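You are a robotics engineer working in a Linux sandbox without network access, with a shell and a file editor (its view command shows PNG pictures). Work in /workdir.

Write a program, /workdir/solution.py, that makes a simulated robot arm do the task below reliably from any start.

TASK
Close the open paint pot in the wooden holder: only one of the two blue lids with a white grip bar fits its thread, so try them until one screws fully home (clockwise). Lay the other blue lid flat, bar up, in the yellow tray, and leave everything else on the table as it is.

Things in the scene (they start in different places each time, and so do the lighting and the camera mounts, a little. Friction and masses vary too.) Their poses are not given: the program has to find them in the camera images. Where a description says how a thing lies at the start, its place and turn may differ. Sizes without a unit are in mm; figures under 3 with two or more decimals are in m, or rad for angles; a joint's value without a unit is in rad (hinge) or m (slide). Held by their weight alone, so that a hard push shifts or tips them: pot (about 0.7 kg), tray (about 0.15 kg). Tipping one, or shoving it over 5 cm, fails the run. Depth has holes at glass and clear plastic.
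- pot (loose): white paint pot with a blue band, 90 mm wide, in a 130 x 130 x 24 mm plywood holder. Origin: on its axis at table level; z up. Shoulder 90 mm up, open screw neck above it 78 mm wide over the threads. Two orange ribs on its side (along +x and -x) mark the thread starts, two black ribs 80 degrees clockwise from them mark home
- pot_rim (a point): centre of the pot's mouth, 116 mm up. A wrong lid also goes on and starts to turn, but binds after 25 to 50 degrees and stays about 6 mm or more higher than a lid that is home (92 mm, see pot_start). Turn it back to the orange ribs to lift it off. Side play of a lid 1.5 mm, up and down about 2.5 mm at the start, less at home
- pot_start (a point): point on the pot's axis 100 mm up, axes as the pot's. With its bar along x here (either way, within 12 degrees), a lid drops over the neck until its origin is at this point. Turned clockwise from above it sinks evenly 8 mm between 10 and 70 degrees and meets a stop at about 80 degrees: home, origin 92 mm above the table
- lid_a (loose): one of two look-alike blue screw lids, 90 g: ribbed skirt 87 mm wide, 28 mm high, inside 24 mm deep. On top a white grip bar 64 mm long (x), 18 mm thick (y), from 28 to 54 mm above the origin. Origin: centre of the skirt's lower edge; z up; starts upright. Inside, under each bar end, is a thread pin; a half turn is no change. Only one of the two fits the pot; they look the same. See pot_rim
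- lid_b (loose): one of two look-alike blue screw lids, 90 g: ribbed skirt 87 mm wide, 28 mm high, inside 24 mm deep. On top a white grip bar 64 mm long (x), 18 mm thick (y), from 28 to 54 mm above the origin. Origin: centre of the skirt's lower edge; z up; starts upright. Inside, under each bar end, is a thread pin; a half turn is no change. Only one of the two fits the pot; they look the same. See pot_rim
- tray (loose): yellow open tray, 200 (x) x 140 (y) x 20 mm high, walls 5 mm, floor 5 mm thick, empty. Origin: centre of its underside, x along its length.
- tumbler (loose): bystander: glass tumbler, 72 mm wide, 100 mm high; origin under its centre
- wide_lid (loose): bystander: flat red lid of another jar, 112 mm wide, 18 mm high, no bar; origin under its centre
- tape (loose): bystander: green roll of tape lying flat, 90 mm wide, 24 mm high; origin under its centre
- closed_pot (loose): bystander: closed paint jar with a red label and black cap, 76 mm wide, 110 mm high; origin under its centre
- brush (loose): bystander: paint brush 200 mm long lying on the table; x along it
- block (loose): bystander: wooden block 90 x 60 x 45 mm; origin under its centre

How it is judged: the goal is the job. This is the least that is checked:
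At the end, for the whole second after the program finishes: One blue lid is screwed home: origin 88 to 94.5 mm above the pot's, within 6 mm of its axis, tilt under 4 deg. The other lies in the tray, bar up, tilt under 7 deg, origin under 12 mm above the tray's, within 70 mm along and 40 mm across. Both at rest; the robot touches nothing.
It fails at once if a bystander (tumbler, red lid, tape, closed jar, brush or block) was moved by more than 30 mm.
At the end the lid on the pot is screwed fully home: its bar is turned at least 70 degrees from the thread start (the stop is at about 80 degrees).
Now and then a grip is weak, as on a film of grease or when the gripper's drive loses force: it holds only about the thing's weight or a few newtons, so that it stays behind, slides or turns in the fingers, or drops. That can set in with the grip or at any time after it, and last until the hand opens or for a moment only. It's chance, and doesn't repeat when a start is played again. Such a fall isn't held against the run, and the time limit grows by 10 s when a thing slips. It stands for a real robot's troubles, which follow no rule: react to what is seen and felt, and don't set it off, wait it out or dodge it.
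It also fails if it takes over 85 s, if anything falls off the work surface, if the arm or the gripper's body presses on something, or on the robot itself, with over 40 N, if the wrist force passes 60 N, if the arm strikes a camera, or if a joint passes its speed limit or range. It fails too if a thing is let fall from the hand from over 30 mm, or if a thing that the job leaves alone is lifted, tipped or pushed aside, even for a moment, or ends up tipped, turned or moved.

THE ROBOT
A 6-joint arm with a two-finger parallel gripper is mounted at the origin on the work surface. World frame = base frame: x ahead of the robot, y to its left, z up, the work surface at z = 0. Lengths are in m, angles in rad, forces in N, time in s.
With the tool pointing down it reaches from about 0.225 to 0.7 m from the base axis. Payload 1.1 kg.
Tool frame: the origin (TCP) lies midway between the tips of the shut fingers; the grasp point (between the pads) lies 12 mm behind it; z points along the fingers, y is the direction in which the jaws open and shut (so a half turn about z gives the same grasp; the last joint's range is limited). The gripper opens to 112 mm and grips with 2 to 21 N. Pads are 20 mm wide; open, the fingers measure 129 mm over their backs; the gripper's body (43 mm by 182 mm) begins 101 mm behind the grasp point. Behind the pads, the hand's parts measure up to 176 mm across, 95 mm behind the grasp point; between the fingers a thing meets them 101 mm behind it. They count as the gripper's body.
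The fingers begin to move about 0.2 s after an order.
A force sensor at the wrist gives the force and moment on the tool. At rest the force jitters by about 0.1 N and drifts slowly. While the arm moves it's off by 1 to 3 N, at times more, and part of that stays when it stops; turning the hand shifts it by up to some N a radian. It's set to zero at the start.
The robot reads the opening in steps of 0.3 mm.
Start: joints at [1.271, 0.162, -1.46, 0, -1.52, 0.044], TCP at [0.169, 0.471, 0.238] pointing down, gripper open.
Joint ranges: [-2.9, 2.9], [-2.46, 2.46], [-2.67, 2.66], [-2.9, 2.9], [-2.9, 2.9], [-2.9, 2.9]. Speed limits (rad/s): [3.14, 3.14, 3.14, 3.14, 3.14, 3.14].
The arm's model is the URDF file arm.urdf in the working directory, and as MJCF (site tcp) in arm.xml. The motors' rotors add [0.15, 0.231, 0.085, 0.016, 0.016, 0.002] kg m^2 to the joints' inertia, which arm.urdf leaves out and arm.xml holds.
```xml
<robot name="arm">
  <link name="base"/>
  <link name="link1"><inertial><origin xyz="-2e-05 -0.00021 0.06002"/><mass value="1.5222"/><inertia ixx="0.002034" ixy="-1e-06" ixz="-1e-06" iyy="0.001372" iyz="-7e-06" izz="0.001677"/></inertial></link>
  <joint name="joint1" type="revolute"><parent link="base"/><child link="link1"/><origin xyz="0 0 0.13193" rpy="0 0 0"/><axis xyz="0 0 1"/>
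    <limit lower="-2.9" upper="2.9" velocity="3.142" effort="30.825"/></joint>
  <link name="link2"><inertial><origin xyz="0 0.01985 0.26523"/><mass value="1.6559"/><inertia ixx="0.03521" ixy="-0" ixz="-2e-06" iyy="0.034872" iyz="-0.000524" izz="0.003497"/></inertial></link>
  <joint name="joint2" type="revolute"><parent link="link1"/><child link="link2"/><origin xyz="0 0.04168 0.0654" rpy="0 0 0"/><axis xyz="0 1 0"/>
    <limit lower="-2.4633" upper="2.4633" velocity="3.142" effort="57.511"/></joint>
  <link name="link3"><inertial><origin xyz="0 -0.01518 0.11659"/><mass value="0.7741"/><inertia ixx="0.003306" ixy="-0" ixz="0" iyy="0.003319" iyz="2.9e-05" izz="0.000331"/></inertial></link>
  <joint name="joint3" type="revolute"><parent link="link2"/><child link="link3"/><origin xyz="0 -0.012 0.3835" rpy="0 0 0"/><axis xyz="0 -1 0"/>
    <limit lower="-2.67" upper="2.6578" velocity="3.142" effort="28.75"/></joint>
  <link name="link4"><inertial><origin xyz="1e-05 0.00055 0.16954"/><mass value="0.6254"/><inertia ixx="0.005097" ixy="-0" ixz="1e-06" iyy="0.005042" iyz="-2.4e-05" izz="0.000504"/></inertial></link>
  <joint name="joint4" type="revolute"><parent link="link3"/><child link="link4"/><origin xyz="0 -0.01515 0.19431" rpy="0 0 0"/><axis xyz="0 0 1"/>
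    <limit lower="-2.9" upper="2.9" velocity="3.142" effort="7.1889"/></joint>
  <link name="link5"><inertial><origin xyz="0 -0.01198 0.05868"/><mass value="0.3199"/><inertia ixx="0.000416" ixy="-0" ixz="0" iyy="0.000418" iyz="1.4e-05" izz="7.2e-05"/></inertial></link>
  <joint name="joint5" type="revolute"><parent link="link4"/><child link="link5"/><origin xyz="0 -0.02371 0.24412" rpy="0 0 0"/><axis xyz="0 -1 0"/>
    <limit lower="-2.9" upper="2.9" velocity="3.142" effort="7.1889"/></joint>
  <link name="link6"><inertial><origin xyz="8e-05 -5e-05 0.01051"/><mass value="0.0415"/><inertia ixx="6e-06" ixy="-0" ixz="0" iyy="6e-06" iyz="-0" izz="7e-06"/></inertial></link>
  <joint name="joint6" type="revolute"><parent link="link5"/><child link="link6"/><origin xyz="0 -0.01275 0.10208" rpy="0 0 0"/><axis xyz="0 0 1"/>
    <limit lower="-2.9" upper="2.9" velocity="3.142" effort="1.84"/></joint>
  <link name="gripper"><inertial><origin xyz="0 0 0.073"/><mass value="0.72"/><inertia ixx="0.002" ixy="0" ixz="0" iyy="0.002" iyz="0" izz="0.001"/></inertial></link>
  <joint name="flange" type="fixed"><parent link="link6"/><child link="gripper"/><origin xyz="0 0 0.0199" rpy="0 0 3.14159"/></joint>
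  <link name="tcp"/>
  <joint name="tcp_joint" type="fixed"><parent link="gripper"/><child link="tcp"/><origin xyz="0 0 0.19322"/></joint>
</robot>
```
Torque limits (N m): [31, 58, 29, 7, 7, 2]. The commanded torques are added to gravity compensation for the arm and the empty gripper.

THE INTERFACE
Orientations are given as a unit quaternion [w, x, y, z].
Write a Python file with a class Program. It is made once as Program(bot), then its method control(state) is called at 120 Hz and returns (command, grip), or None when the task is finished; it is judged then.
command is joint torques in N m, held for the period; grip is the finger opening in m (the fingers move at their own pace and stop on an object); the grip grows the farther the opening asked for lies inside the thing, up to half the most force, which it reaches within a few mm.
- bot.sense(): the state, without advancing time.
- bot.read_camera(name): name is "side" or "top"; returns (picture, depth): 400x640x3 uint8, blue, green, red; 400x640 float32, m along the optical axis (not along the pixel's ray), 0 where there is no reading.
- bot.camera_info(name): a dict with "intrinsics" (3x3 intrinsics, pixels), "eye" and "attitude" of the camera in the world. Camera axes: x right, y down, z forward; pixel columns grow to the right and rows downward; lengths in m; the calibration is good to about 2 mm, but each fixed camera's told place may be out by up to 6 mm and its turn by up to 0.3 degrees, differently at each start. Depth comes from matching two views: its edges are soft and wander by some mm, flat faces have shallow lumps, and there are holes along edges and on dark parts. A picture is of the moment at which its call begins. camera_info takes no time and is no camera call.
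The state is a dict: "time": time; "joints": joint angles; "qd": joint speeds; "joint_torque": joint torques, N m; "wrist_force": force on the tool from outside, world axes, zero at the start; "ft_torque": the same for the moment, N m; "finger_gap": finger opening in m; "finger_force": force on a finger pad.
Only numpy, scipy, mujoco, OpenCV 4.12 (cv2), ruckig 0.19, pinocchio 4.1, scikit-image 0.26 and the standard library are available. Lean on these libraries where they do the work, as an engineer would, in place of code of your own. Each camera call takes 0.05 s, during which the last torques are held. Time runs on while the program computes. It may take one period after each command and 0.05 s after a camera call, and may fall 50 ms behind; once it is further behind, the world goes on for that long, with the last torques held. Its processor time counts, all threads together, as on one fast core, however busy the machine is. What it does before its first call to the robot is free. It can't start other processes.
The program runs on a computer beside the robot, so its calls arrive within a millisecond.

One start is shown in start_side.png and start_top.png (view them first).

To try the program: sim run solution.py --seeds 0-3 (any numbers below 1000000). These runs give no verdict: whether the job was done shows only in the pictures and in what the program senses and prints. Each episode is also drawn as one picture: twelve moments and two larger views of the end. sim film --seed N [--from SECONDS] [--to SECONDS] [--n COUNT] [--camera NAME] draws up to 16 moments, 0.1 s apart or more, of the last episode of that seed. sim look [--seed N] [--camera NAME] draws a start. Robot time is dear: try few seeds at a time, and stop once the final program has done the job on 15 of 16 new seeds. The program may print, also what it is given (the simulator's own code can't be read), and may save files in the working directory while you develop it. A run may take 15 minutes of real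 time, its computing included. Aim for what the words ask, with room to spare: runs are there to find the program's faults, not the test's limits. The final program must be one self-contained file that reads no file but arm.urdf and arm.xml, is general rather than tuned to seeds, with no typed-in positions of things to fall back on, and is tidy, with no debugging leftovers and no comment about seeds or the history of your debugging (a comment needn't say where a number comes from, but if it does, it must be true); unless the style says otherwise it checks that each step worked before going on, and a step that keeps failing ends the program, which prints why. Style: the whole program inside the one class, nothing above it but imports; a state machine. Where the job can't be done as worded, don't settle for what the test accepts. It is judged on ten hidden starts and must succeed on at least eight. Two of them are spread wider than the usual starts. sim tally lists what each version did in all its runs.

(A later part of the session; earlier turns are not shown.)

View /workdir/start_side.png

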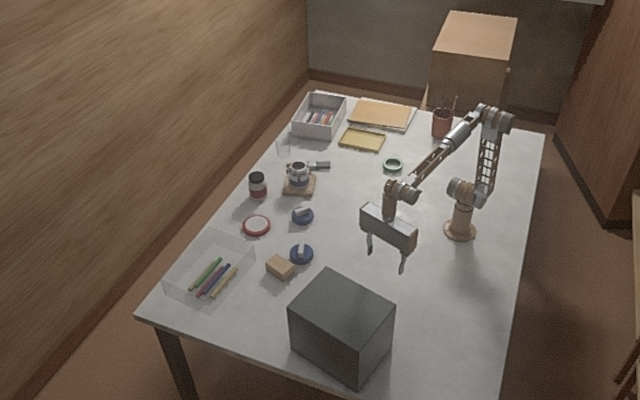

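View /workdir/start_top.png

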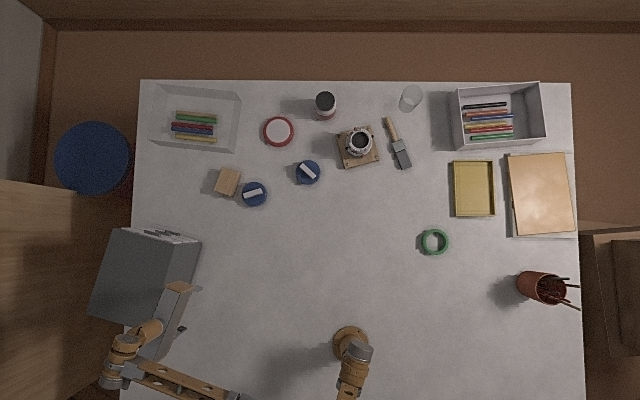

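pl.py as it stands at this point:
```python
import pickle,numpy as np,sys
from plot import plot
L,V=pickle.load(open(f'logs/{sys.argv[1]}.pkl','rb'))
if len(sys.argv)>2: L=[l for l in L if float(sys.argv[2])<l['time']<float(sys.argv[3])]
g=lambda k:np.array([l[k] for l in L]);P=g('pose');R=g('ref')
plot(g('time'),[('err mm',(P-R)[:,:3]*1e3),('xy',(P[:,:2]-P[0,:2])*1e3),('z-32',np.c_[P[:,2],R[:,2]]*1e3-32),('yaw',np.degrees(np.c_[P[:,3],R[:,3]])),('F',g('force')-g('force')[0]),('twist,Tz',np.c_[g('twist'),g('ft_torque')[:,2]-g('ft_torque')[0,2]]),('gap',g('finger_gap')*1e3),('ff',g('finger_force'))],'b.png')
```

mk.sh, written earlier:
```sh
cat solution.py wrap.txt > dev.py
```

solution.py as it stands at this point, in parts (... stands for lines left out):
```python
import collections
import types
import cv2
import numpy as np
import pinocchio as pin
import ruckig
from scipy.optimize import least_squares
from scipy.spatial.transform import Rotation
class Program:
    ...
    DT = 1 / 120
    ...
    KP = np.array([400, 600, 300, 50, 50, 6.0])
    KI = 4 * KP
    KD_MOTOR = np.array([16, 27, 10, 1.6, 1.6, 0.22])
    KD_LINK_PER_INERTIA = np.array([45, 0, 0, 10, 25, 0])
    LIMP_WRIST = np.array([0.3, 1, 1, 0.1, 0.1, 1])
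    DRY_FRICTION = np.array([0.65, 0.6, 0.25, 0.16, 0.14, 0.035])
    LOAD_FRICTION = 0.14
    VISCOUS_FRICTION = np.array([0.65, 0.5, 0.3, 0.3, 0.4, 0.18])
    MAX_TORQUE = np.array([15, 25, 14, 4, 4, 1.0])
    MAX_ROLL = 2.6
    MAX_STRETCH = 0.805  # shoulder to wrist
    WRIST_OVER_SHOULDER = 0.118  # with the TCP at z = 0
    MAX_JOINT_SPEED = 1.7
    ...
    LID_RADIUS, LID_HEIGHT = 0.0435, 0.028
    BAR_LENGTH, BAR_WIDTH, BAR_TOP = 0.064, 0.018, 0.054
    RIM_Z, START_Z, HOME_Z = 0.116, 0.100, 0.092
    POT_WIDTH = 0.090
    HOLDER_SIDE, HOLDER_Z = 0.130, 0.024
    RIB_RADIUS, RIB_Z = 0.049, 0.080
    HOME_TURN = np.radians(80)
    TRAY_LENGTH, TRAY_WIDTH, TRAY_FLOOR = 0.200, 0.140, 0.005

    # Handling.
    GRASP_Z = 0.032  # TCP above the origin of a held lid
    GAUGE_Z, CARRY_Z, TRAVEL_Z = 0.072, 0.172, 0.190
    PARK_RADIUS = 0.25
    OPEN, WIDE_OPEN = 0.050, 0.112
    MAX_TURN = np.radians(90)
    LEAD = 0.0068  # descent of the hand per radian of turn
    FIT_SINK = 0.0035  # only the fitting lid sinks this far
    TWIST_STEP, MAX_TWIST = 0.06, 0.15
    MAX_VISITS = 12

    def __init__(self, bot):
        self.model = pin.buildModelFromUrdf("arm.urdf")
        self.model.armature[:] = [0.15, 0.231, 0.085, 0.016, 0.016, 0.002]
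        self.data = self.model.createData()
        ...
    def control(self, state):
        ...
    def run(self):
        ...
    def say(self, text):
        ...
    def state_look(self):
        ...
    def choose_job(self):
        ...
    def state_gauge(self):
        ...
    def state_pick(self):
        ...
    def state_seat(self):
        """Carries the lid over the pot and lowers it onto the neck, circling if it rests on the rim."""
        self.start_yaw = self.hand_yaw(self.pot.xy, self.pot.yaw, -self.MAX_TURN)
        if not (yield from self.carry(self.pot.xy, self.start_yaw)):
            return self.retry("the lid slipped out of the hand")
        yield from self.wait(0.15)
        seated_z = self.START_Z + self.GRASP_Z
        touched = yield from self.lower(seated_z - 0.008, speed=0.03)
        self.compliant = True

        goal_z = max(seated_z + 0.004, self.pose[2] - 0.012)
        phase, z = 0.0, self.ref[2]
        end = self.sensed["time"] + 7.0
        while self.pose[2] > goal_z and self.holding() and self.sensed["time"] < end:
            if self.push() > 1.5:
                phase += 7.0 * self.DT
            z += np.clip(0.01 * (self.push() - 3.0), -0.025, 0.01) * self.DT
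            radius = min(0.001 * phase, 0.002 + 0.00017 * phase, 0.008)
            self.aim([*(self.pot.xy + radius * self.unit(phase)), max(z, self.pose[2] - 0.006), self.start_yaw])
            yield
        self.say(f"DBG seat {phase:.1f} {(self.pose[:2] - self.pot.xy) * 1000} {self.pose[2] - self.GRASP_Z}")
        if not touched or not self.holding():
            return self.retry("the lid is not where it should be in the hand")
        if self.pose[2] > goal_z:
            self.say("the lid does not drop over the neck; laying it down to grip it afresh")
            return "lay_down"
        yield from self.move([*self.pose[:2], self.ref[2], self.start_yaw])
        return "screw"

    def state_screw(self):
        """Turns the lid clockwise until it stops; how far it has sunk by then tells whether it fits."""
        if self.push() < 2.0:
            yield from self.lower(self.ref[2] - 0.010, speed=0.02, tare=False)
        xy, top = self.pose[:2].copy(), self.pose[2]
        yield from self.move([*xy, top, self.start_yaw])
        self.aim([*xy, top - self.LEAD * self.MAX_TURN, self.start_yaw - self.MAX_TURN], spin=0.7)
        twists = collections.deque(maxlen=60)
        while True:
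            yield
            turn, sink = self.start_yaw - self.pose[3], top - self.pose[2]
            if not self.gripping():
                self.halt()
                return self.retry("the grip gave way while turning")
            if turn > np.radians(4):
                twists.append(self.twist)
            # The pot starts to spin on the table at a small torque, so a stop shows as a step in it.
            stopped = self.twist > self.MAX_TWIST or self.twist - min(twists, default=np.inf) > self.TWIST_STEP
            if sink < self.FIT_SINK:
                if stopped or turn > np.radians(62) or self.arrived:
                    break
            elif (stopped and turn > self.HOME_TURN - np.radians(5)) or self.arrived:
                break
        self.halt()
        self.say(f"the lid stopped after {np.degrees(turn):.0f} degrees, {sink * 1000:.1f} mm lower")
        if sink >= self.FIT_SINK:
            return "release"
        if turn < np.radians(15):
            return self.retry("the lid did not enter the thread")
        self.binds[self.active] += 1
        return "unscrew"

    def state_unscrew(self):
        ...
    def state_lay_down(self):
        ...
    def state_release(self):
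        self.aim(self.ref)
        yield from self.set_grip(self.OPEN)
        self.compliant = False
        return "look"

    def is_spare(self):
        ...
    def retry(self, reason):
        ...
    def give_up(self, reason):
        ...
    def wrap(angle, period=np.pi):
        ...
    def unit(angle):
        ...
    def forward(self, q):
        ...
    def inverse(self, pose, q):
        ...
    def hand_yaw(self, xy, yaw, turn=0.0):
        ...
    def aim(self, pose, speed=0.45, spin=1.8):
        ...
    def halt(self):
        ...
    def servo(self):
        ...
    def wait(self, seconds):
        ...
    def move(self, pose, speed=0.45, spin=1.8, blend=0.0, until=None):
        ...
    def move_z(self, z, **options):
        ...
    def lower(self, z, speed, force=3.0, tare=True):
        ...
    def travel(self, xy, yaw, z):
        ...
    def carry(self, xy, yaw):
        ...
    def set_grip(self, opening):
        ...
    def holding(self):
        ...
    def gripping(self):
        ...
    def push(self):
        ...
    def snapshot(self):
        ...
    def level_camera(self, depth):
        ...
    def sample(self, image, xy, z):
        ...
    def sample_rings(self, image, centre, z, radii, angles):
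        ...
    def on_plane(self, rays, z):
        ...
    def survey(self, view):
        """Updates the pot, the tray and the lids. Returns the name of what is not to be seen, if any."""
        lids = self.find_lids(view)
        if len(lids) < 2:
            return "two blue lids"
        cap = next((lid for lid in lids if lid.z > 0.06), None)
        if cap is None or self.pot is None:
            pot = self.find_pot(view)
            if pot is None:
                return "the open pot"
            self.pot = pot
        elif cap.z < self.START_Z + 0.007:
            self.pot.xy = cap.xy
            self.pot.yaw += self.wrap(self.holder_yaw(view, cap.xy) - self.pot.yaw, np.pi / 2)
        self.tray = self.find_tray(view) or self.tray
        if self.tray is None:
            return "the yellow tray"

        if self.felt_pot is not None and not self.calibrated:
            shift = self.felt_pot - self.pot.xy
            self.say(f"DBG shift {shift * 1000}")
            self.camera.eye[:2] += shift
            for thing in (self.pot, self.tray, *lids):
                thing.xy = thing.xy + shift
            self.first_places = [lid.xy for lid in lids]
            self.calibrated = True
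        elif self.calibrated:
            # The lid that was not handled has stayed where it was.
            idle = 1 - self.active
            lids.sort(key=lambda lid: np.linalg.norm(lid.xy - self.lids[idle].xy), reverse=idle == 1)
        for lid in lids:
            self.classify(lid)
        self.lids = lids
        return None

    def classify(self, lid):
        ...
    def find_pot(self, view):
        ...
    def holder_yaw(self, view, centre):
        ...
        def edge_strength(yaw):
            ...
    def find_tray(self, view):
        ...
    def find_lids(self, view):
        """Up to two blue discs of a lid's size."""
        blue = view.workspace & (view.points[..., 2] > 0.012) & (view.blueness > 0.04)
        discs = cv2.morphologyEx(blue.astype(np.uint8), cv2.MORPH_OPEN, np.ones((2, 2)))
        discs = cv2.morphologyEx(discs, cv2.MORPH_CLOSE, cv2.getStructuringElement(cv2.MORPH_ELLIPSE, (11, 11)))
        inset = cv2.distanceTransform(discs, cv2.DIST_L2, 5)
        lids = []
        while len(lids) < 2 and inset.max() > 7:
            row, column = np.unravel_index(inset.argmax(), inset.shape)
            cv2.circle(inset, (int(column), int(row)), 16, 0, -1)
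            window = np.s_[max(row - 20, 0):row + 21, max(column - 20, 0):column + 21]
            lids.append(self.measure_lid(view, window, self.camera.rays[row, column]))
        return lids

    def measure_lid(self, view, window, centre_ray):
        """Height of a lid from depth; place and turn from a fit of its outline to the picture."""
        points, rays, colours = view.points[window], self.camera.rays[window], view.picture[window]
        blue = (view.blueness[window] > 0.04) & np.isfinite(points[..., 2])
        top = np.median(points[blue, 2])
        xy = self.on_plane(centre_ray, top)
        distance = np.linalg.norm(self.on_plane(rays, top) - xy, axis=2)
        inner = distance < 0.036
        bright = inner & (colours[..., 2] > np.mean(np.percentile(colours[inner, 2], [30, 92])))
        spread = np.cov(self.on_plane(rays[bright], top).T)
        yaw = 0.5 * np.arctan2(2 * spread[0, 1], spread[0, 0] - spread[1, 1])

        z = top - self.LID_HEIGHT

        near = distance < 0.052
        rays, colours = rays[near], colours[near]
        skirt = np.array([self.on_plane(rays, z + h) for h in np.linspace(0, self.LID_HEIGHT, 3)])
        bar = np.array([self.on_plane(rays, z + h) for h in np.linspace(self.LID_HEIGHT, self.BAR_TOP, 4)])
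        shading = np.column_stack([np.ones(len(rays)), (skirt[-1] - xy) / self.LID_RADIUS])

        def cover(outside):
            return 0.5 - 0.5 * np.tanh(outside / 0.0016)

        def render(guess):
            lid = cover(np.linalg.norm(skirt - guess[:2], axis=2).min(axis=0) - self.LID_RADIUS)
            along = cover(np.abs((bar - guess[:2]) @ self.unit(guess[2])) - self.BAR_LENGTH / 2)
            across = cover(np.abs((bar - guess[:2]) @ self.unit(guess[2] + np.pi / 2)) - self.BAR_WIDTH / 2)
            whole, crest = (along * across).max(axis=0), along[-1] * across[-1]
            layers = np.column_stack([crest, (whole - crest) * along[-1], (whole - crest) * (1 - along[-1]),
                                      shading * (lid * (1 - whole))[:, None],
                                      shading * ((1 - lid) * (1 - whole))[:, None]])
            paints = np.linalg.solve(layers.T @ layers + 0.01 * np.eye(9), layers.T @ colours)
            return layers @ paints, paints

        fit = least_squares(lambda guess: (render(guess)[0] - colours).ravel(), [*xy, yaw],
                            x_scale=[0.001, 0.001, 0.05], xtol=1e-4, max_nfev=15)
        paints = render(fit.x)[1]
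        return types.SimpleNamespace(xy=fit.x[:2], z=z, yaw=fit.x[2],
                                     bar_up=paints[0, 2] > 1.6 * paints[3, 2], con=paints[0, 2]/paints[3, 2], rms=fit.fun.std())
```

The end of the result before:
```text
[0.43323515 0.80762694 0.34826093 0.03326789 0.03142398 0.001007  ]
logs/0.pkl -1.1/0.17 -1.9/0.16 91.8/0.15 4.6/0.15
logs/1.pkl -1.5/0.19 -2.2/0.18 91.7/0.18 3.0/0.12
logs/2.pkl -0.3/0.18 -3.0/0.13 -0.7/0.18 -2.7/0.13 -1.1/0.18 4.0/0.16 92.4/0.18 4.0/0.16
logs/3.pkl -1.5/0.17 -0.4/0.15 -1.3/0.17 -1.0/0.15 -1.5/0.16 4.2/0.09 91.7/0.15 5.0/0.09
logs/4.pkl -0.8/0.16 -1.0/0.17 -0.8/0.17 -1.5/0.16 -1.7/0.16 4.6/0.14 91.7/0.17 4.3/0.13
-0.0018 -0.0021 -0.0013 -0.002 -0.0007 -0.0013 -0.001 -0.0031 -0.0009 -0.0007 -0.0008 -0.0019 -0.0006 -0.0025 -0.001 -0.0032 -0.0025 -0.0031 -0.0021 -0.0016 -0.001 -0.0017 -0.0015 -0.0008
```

```bash
cd /workdir; sh mk.sh; sim run dev.py --seeds 5-10 | grep -v 'DBG lid\|drawn\|printed'
```

```text
seed 5: ran (40.08 s, 0.91 s of it while the program computed)
  peaks (forces smoothed over 0.04 s; joint_speed as a share of its limit): {'wrist_N': 3.01, 'joint_speed': 0.59}
     12.4 s  DBG shift [1.53358431 1.76019158]
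     20.9 s  DBG seat 0.3 [-0.59026968  0.7214995 ] 0.1038382695350859
     23.6 s  the lid stopped after 79 degrees, 7.0 mm lower
     38.3 s  done: one lid is home at 78 degrees, the other lies in the tray
    log 7
seed 6: ran (41.58 s, 0.85 s of it while the program computed)
  peaks (forces smoothed over 0.04 s; joint_speed as a share of its limit): {'wrist_N': 2.94, 'joint_speed': 0.57}
     11.8 s  DBG shift [ 2.21780294 -2.21409373]
     18.6 s  DBG seat 0.0 [ 0.21187469 -0.12621703] 0.09963509198843046
     19.8 s  the lid stopped after 35 degrees, 1.2 mm lower
     35.2 s  DBG seat 0.0 [ 0.09003429 -0.12123895] 0.099604789728997
     37.5 s  the lid stopped after 80 degrees, 7.1 mm lower
     39.9 s  done: one lid is home at 79 degrees, the other lies in the tray
    log 6
seed 7: ran (37.03 s, 0.78 s of it while the program computed)
  peaks (forces smoothed over 0.04 s; joint_speed as a share of its limit): {'wrist_N': 2.93, 'joint_speed': 0.57}
     11.7 s  DBG shift [4.37602254 0.48590079]
     19.1 s  DBG seat 0.0 [0.0940414  0.97650553] 0.0996337607722147
     21.5 s  the lid stopped after 81 degrees, 7.0 mm lower
     35.3 s  done: one lid is home at 81 degrees, the other lies in the tray
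    log 5
seed 8: stopped at 56.51 s: the program stopped with an error, or used up its computing time (56.51 s, 0.69 s of it while the program computed)
  peaks (forces smoothed over 0.04 s; joint_speed as a share of its limit): {'wrist_N': 4.22, 'joint_speed': 0.59}
    Traceback (most recent call last):
      File "/workdir/dev.py", line 733, in control
        k = len(os.listdir('logs')); pickle.dump((s._L, s._V), open(f'logs/{k}.pkl', 'wb')); print('log', k)
                                     ~~~~~~~~~~~^^^^^^^^^^^^^^^^^^^^^^^^^^^^^^^^^^^^^^^^^^^
    OSError: [Errno 27] File too large
     11.5 s  DBG shift [1.28416201 2.62938932]
     25.1 s  DBG seat 49.0 [-0.4732121  -4.37958677] 0.10436642340879948
     25.1 s  the lid does not drop over the neck; laying it down to grip it afresh
     36.8 s  DBG seat 0.0 [0.25644035 0.09569585] 0.09959544647934954
     38.1 s  the lid stopped after 35 degrees, 1.2 mm lower
     52.1 s  DBG seat 0.0 [0.3599025  0.32131644] 0.10228127685922064
     54.4 s  the lid stopped after 81 degrees, 7.2 mm lower
     56.4 s  done: one lid is home at 80 degrees, the other lies in the tray
seed 9: ran (41.93 s, 0.97 s of it while the program computed)
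  peaks (forces smoothed over 0.04 s; joint_speed as a share of its limit): {'wrist_N': 3.46, 'joint_speed': 0.59}
     11.6 s  DBG shift [-4.68844479 -3.63530825]
     18.6 s  DBG seat 0.0 [0.29020355 0.37054768] 0.0995776609281201
     21.0 s  the lid stopped after 81 degrees, 7.0 mm lower
     27.4 s  the lid slipped out of the hand
     40.1 s  done: one lid is home at 78 degrees, the other lies in the tray
    log 10
seed 10: ran (34.26 s, 0.65 s of it while the program computed)
  peaks (forces smoothed over 0.04 s; joint_speed as a share of its limit): {'wrist_N': 3.44, 'joint_speed': 0.57}
     11.5 s  DBG shift [-0.83905513  2.75354965]
     18.3 s  DBG seat 0.0 [ 0.32451948 -0.01128251] 0.09956647710475539
     20.6 s  the lid stopped after 79 degrees, 7.1 mm lower
     32.6 s  done: one lid is home at 79 degrees, the other lies in the tray
    log 9
6 run
```

```bash
cd /workdir; ls -la logs; python3 pl.py 7 15 25; cp b.png c.png;  python3 pl.py 10 24 30; sim film --seed 8 --from 14 --to 30 --n 12 --camera side; sim film --seed 9 --from 26.6 --to 28.2 --n 12 --camera side
```

View /workdir/c.png

View /workdir/b.png

```text
total 570964
drwxr-xr-x 2 agent agent     4096 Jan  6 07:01 .
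drwxr-xr-x 5 agent agent     4096 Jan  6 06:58 ..
-rw-r--r-- 1 agent agent 31981931 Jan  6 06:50 0.pkl
-rw-r--r-- 1 agent agent 32183484 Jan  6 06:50 1.pkl
-rw-r--r-- 1 agent agent 66894718 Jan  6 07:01 10.pkl
-rw-r--r-- 1 agent agent 55195778 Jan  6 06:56 2.pkl
-rw-r--r-- 1 agent agent 55454630 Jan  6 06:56 3.pkl
-rw-r--r-- 1 agent agent 55414855 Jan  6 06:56 4.pkl
-rw-r--r-- 1 agent agent 55004335 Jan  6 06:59 5.pkl
-rw-r--r-- 1 agent agent 55366992 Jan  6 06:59 6.pkl
-rw-r--r-- 1 agent agent 55240936 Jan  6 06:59 7.pkl
-rw-r--r-- 1 agent agent 67108864 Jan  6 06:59 8.pkl
-rw-r--r-- 1 agent agent 54791322 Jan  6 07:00 9.pkl
picture: /workdir/pics/part_0_8.png
picture: /workdir/pics/part_1_9.png
```

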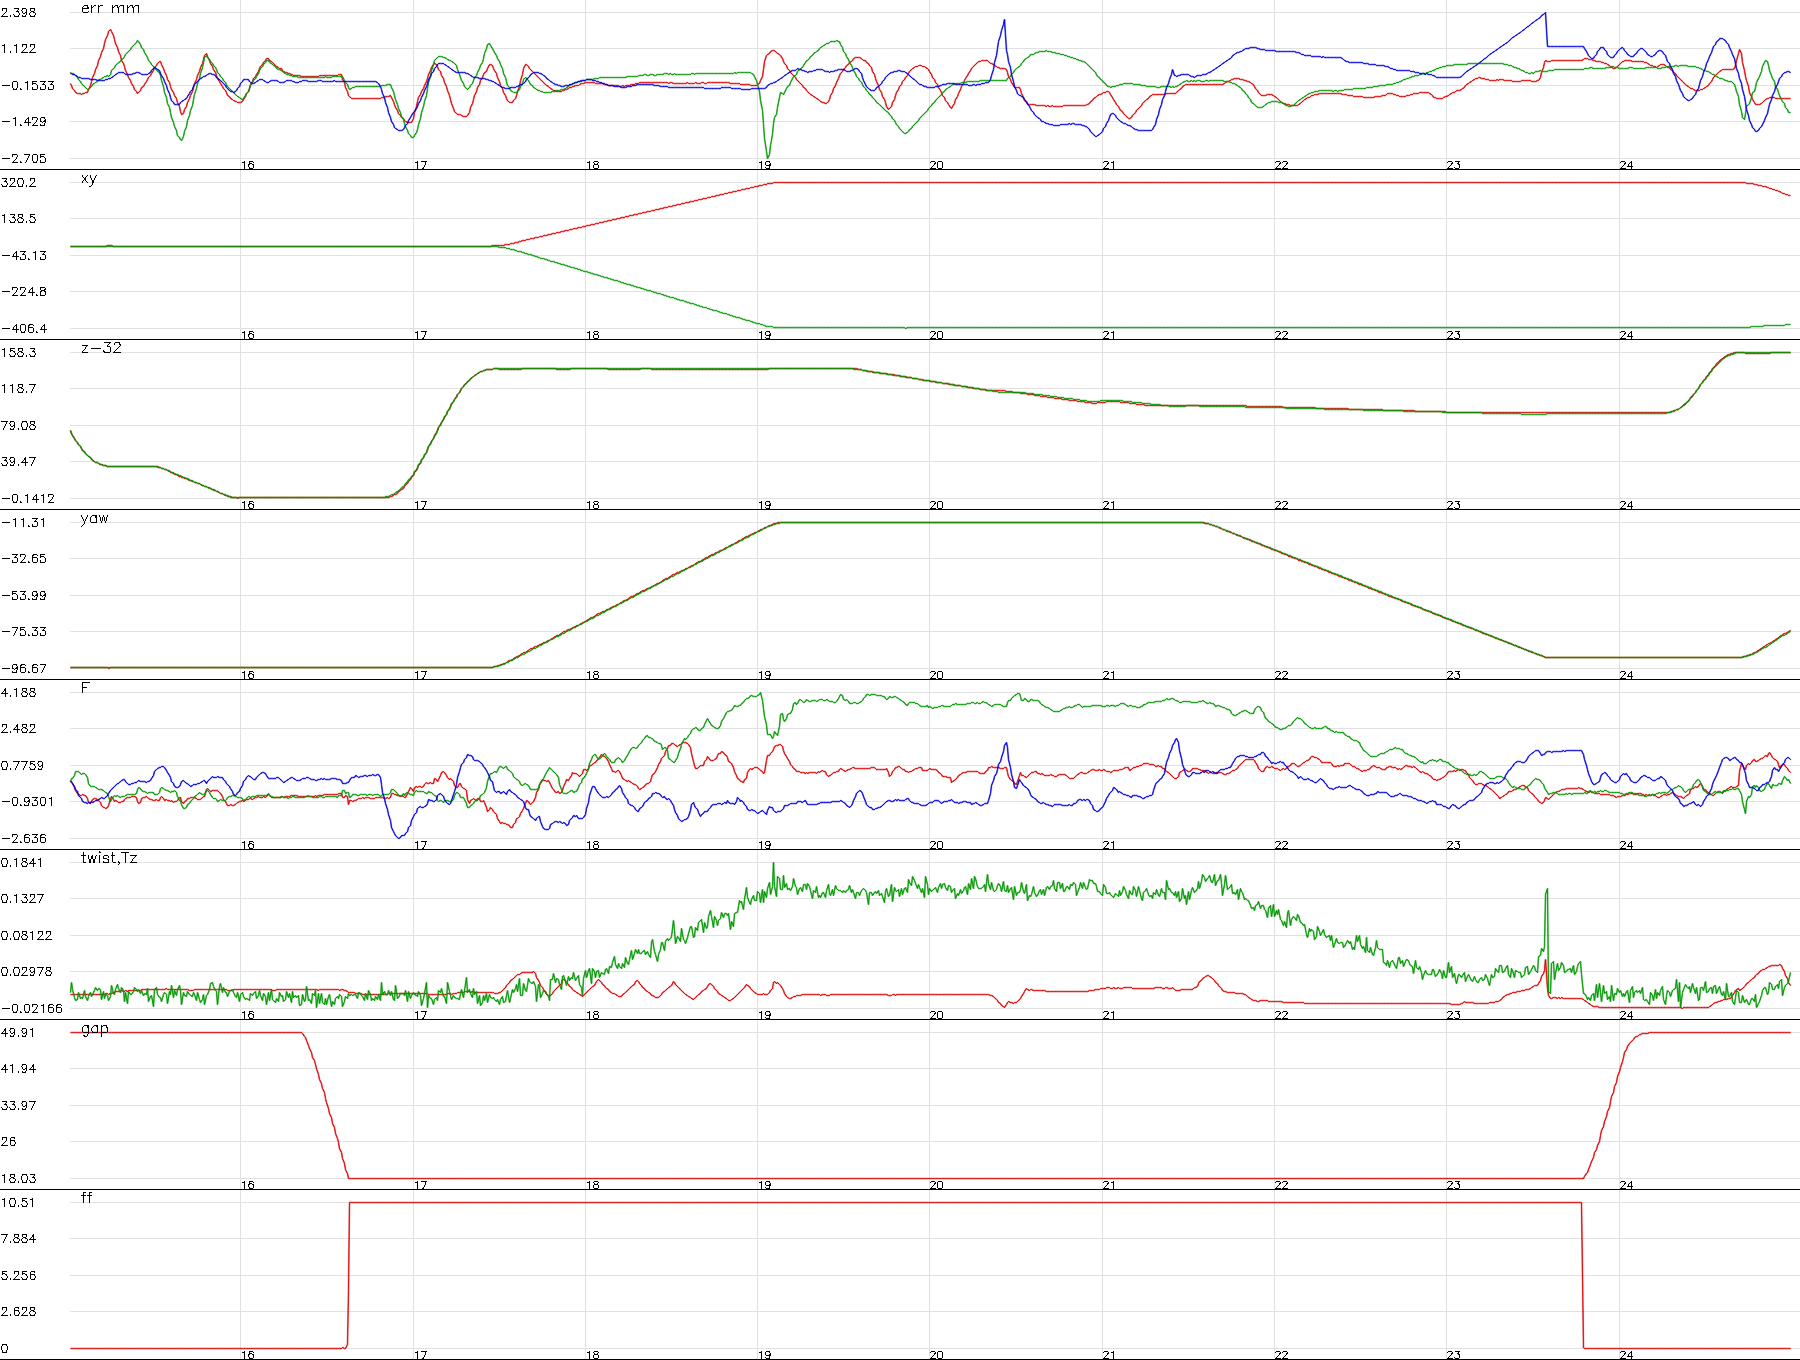

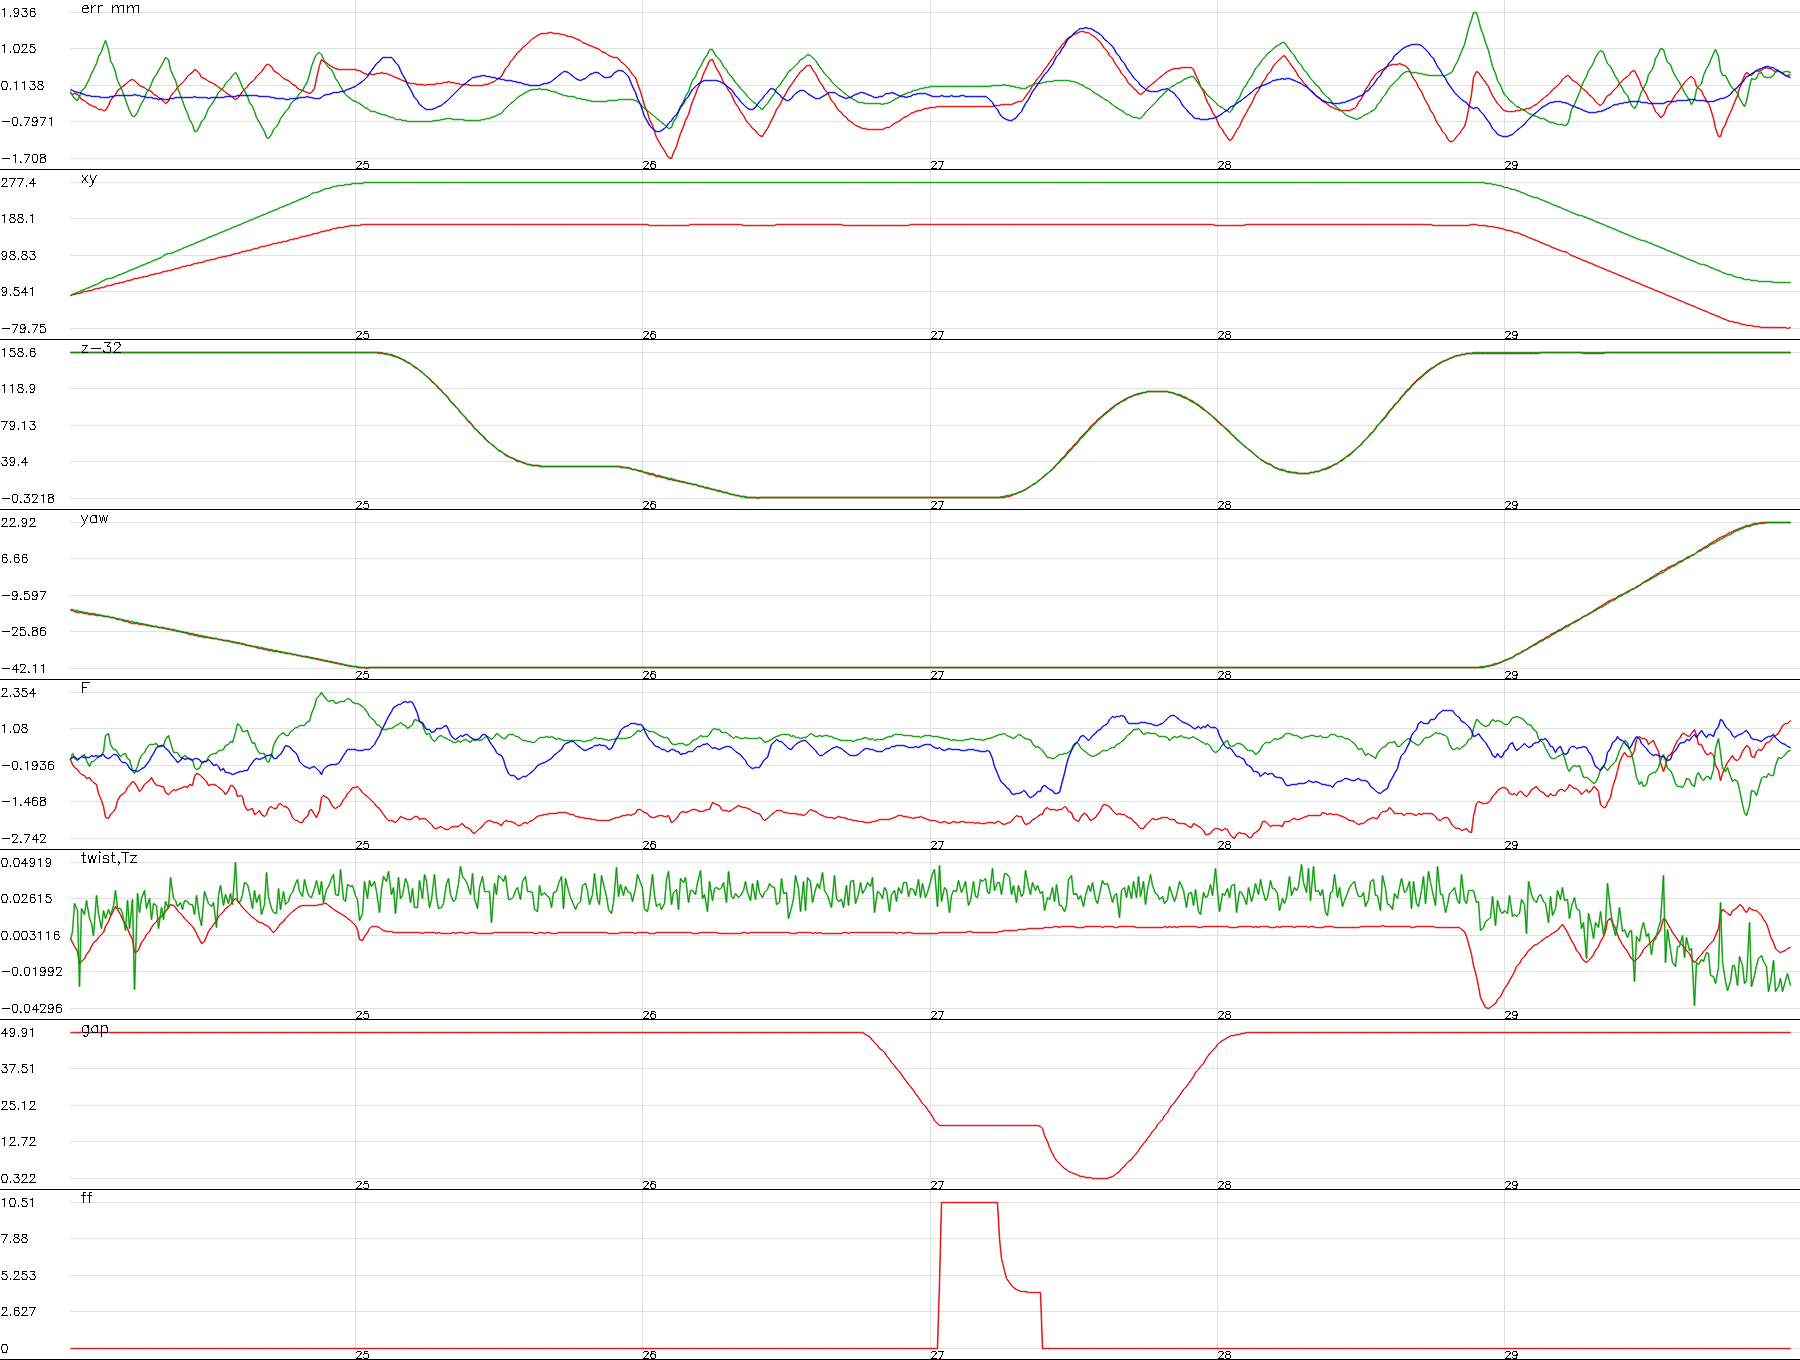

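```bash
cd /workdir; python3 pl.py 4 32 39; cat > edit3.py <<'E'
s=open('solution.py').read()
def rep(a,b):
    global s
    assert s.count(a)==1,(a,s.count(a)); s=s.replace(a,b)
rep('''        self.aim(self.ref)
        yield from self.set_grip(self.OPEN)
        self.compliant = False
''','''        """Comes to rest without going any lower and opens the hand."""
        velocity = np.array(self.otg_in.current_velocity)
        rest = self.ref + velocity * (np.abs(velocity) / self.otg_in.max_acceleration / 2 + 0.05)
        self.aim([*rest[:2], np.clip(rest[2], self.ref[2], self.TRAVEL_Z), rest[3]])
        yield from self.set_grip(self.OPEN)
        self.compliant = False
''')
rep('max(seated_z + 0.004, self.pose[2] - 0.012)','max(seated_z + 0.008, self.pose[2] - 0.012)  # allows for a lid that has slid in the fingers')
rep('+ 7.0\n','+ 5.0\n')
rep('0.00017 * phase','0.0002 * phase')
rep('self.ref[2] - 0.010, speed=0.02','self.ref[2] - 0.015, speed=0.02')
rep('''            if sink < self.FIT_SINK:
                if stopped or turn > np.radians(62) or self.arrived:
                    break
            elif (stopped and turn > self.HOME_TURN - np.radians(5)) or self.arrived:
                break
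''','''            if stopped or self.arrived or (turn > self.FIT_TURN and sink < self.FIT_SINK):
                break
''')
rep('''        if sink >= self.FIT_SINK:
            return "release"
''','''        if sink >= self.FIT_SINK:
            return "release" if turn > self.FIT_TURN else self.retry("it is unclear whether this lid fits")
''')
rep('''    FIT_SINK = 0.0035  # only the fitting lid sinks this far
''','''    FIT_TURN, FIT_SINK = np.radians(60), 0.0035  # only the fitting lid gets this far
''')
rep('''            self.pot.yaw += self.wrap(self.holder_yaw(view, cap.xy) - self.pot.yaw, np.pi / 2)
''','''            self.pot.yaw += self.wrap(self.holder_yaw(view, cap.xy) - self.pot.yaw, np.pi / 2)
            if abs(self.wrap(self.pot.yaw - cap.yaw - np.radians(35))) > np.radians(57):
                self.pot.yaw += np.pi / 2  # no lid can sit in the thread at that angle
''')
s=s.replace('blueness > 0.04','blueness > self.MIN_BLUENESS').replace('blueness[window] > 0.04','blueness[window] > self.MIN_BLUENESS')
rep('''    # Handling.''','''    MIN_BLUENESS = 0.035

    # Handling.''')
rep('0.005\n\n    MIN_BL','0.005\n    MIN_BL')
open('solution.py','w').write(s)
w=open('wrap.txt').read()
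w=w.replace("view=v, camera=s.camera","pic=v.picture[80:330,150:520].astype('f2'), z=v.points[80:330,150:520,2].astype('f2')")
open('wrap.txt','w').write(w)
E
python3 edit3.py; sh mk.sh; sim run dev.py --seeds 11-18 | grep -v 'DBG lid\|drawn\|printed'
```

View /workdir/b.png

```text
seed 11: ran (36.28 s, 0.88 s of it while the program computed)
  peaks (forces smoothed over 0.04 s; joint_speed as a share of its limit): {'wrist_N': 3.26, 'joint_speed': 0.58}
     11.6 s  DBG shift [ 3.42968012 -1.40197374]
     19.3 s  DBG seat 0.0 [-0.09130974  0.07654521] 0.09957114932102415
     21.6 s  the lid stopped after 81 degrees, 7.1 mm lower
     34.5 s  done: one lid is home at 79 degrees, the other lies in the tray
    log 12
seed 12: ran (35.51 s, 0.68 s of it while the program computed)
  peaks (forces smoothed over 0.04 s; joint_speed as a share of its limit): {'wrist_N': 2.52, 'joint_speed': 0.6}
     11.7 s  DBG shift [ 5.23547377 -2.3355145 ]
     18.4 s  DBG seat 0.0 [ 0.48538882 -0.22193172] 0.09956614401540126
     20.8 s  the lid stopped after 80 degrees, 7.0 mm lower
     33.8 s  done: one lid is home at 80 degrees, the other lies in the tray
    log 14
seed 13: ran (35.3 s, 0.7 s of it while the program computed)
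  peaks (forces smoothed over 0.04 s; joint_speed as a share of its limit): {'wrist_N': 2.89, 'joint_speed': 0.58}
     11.3 s  DBG shift [-0.30227606 -2.6571063 ]
     17.7 s  DBG seat 0.0 [0.11531012 0.09901867] 0.09969267907652848
     20.0 s  the lid stopped after 80 degrees, 7.2 mm lower
     33.6 s  done: one lid is home at 79 degrees, the other lies in the tray
    log 13
seed 14: ran (36.1 s, 0.75 s of it while the program computed)
  peaks (forces smoothed over 0.04 s; joint_speed as a share of its limit): {'wrist_N': 3.08, 'joint_speed': 0.58}
     12.2 s  DBG shift [ 2.80503075 -6.33496627]
     19.2 s  DBG seat 0.0 [ 0.0938025  -0.34781362] 0.09971060902349058
     21.6 s  the lid stopped after 80 degrees, 7.1 mm lower
     34.4 s  done: one lid is home at 80 degrees, the other lies in the tray
    log 11
seed 15: ran (43.17 s, 0.81 s of it while the program computed)
  peaks (forces smoothed over 0.04 s; joint_speed as a share of its limit): {'wrist_N': 3.13, 'joint_speed': 0.57}
     12.2 s  DBG shift [-2.00951871 -0.36066446]
     19.7 s  DBG seat 0.0 [0.28928712 0.07644   ] 0.09957413736550974
     20.9 s  the lid stopped after 35 degrees, 1.2 mm lower
     36.5 s  DBG seat 0.0 [0.7183503  0.20413316] 0.09957195476759512
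     38.9 s  the lid stopped after 81 degrees, 7.1 mm lower
     41.4 s  done: one lid is home at 80 degrees, the other lies in the tray
    log 15
seed 16: ran (41.43 s, 0.72 s of it while the program computed)
  peaks (forces smoothed over 0.04 s; joint_speed as a share of its limit): {'wrist_N': 3.09, 'joint_speed': 0.57}
     12.0 s  DBG shift [ 6.94829051 -0.98973843]
     18.7 s  DBG seat 0.0 [0.30330401 0.30002589] 0.10169438040341616
     20.0 s  the lid stopped after 35 degrees, 1.3 mm lower
     35.0 s  DBG seat 0.0 [0.13170762 0.17494951] 0.09957145656475025
     37.4 s  the lid stopped after 82 degrees, 7.0 mm lower
     39.8 s  done: one lid is home at 79 degrees, the other lies in the tray
    log 17
seed 17: ran (36.68 s, 0.79 s of it while the program computed)
  peaks (forces smoothed over 0.04 s; joint_speed as a share of its limit): {'wrist_N': 3.29, 'joint_speed': 0.59}
     11.4 s  DBG shift [ 3.33762078 -4.3149706 ]
     19.2 s  DBG seat 0.0 [ 0.06877489 -0.15546431] 0.0996367426388283
     21.5 s  the lid stopped after 81 degrees, 7.2 mm lower
     35.0 s  done: one lid is home at 80 degrees, the other lies in the tray
    log 16
seed 18: ran (35.98 s, 0.76 s of it while the program computed)
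  peaks (forces smoothed over 0.04 s; joint_speed as a share of its limit): {'wrist_N': 2.96, 'joint_speed': 0.57}
     11.7 s  DBG shift [-0.66564137  0.95595073]
     19.1 s  DBG seat 0.0 [0.28856593 0.15190099] 0.09926686337005594
     21.5 s  the lid stopped after 80 degrees, 7.5 mm lower
     34.3 s  done: one lid is home at 80 degrees, the other lies in the tray
    log 18
8 run
```

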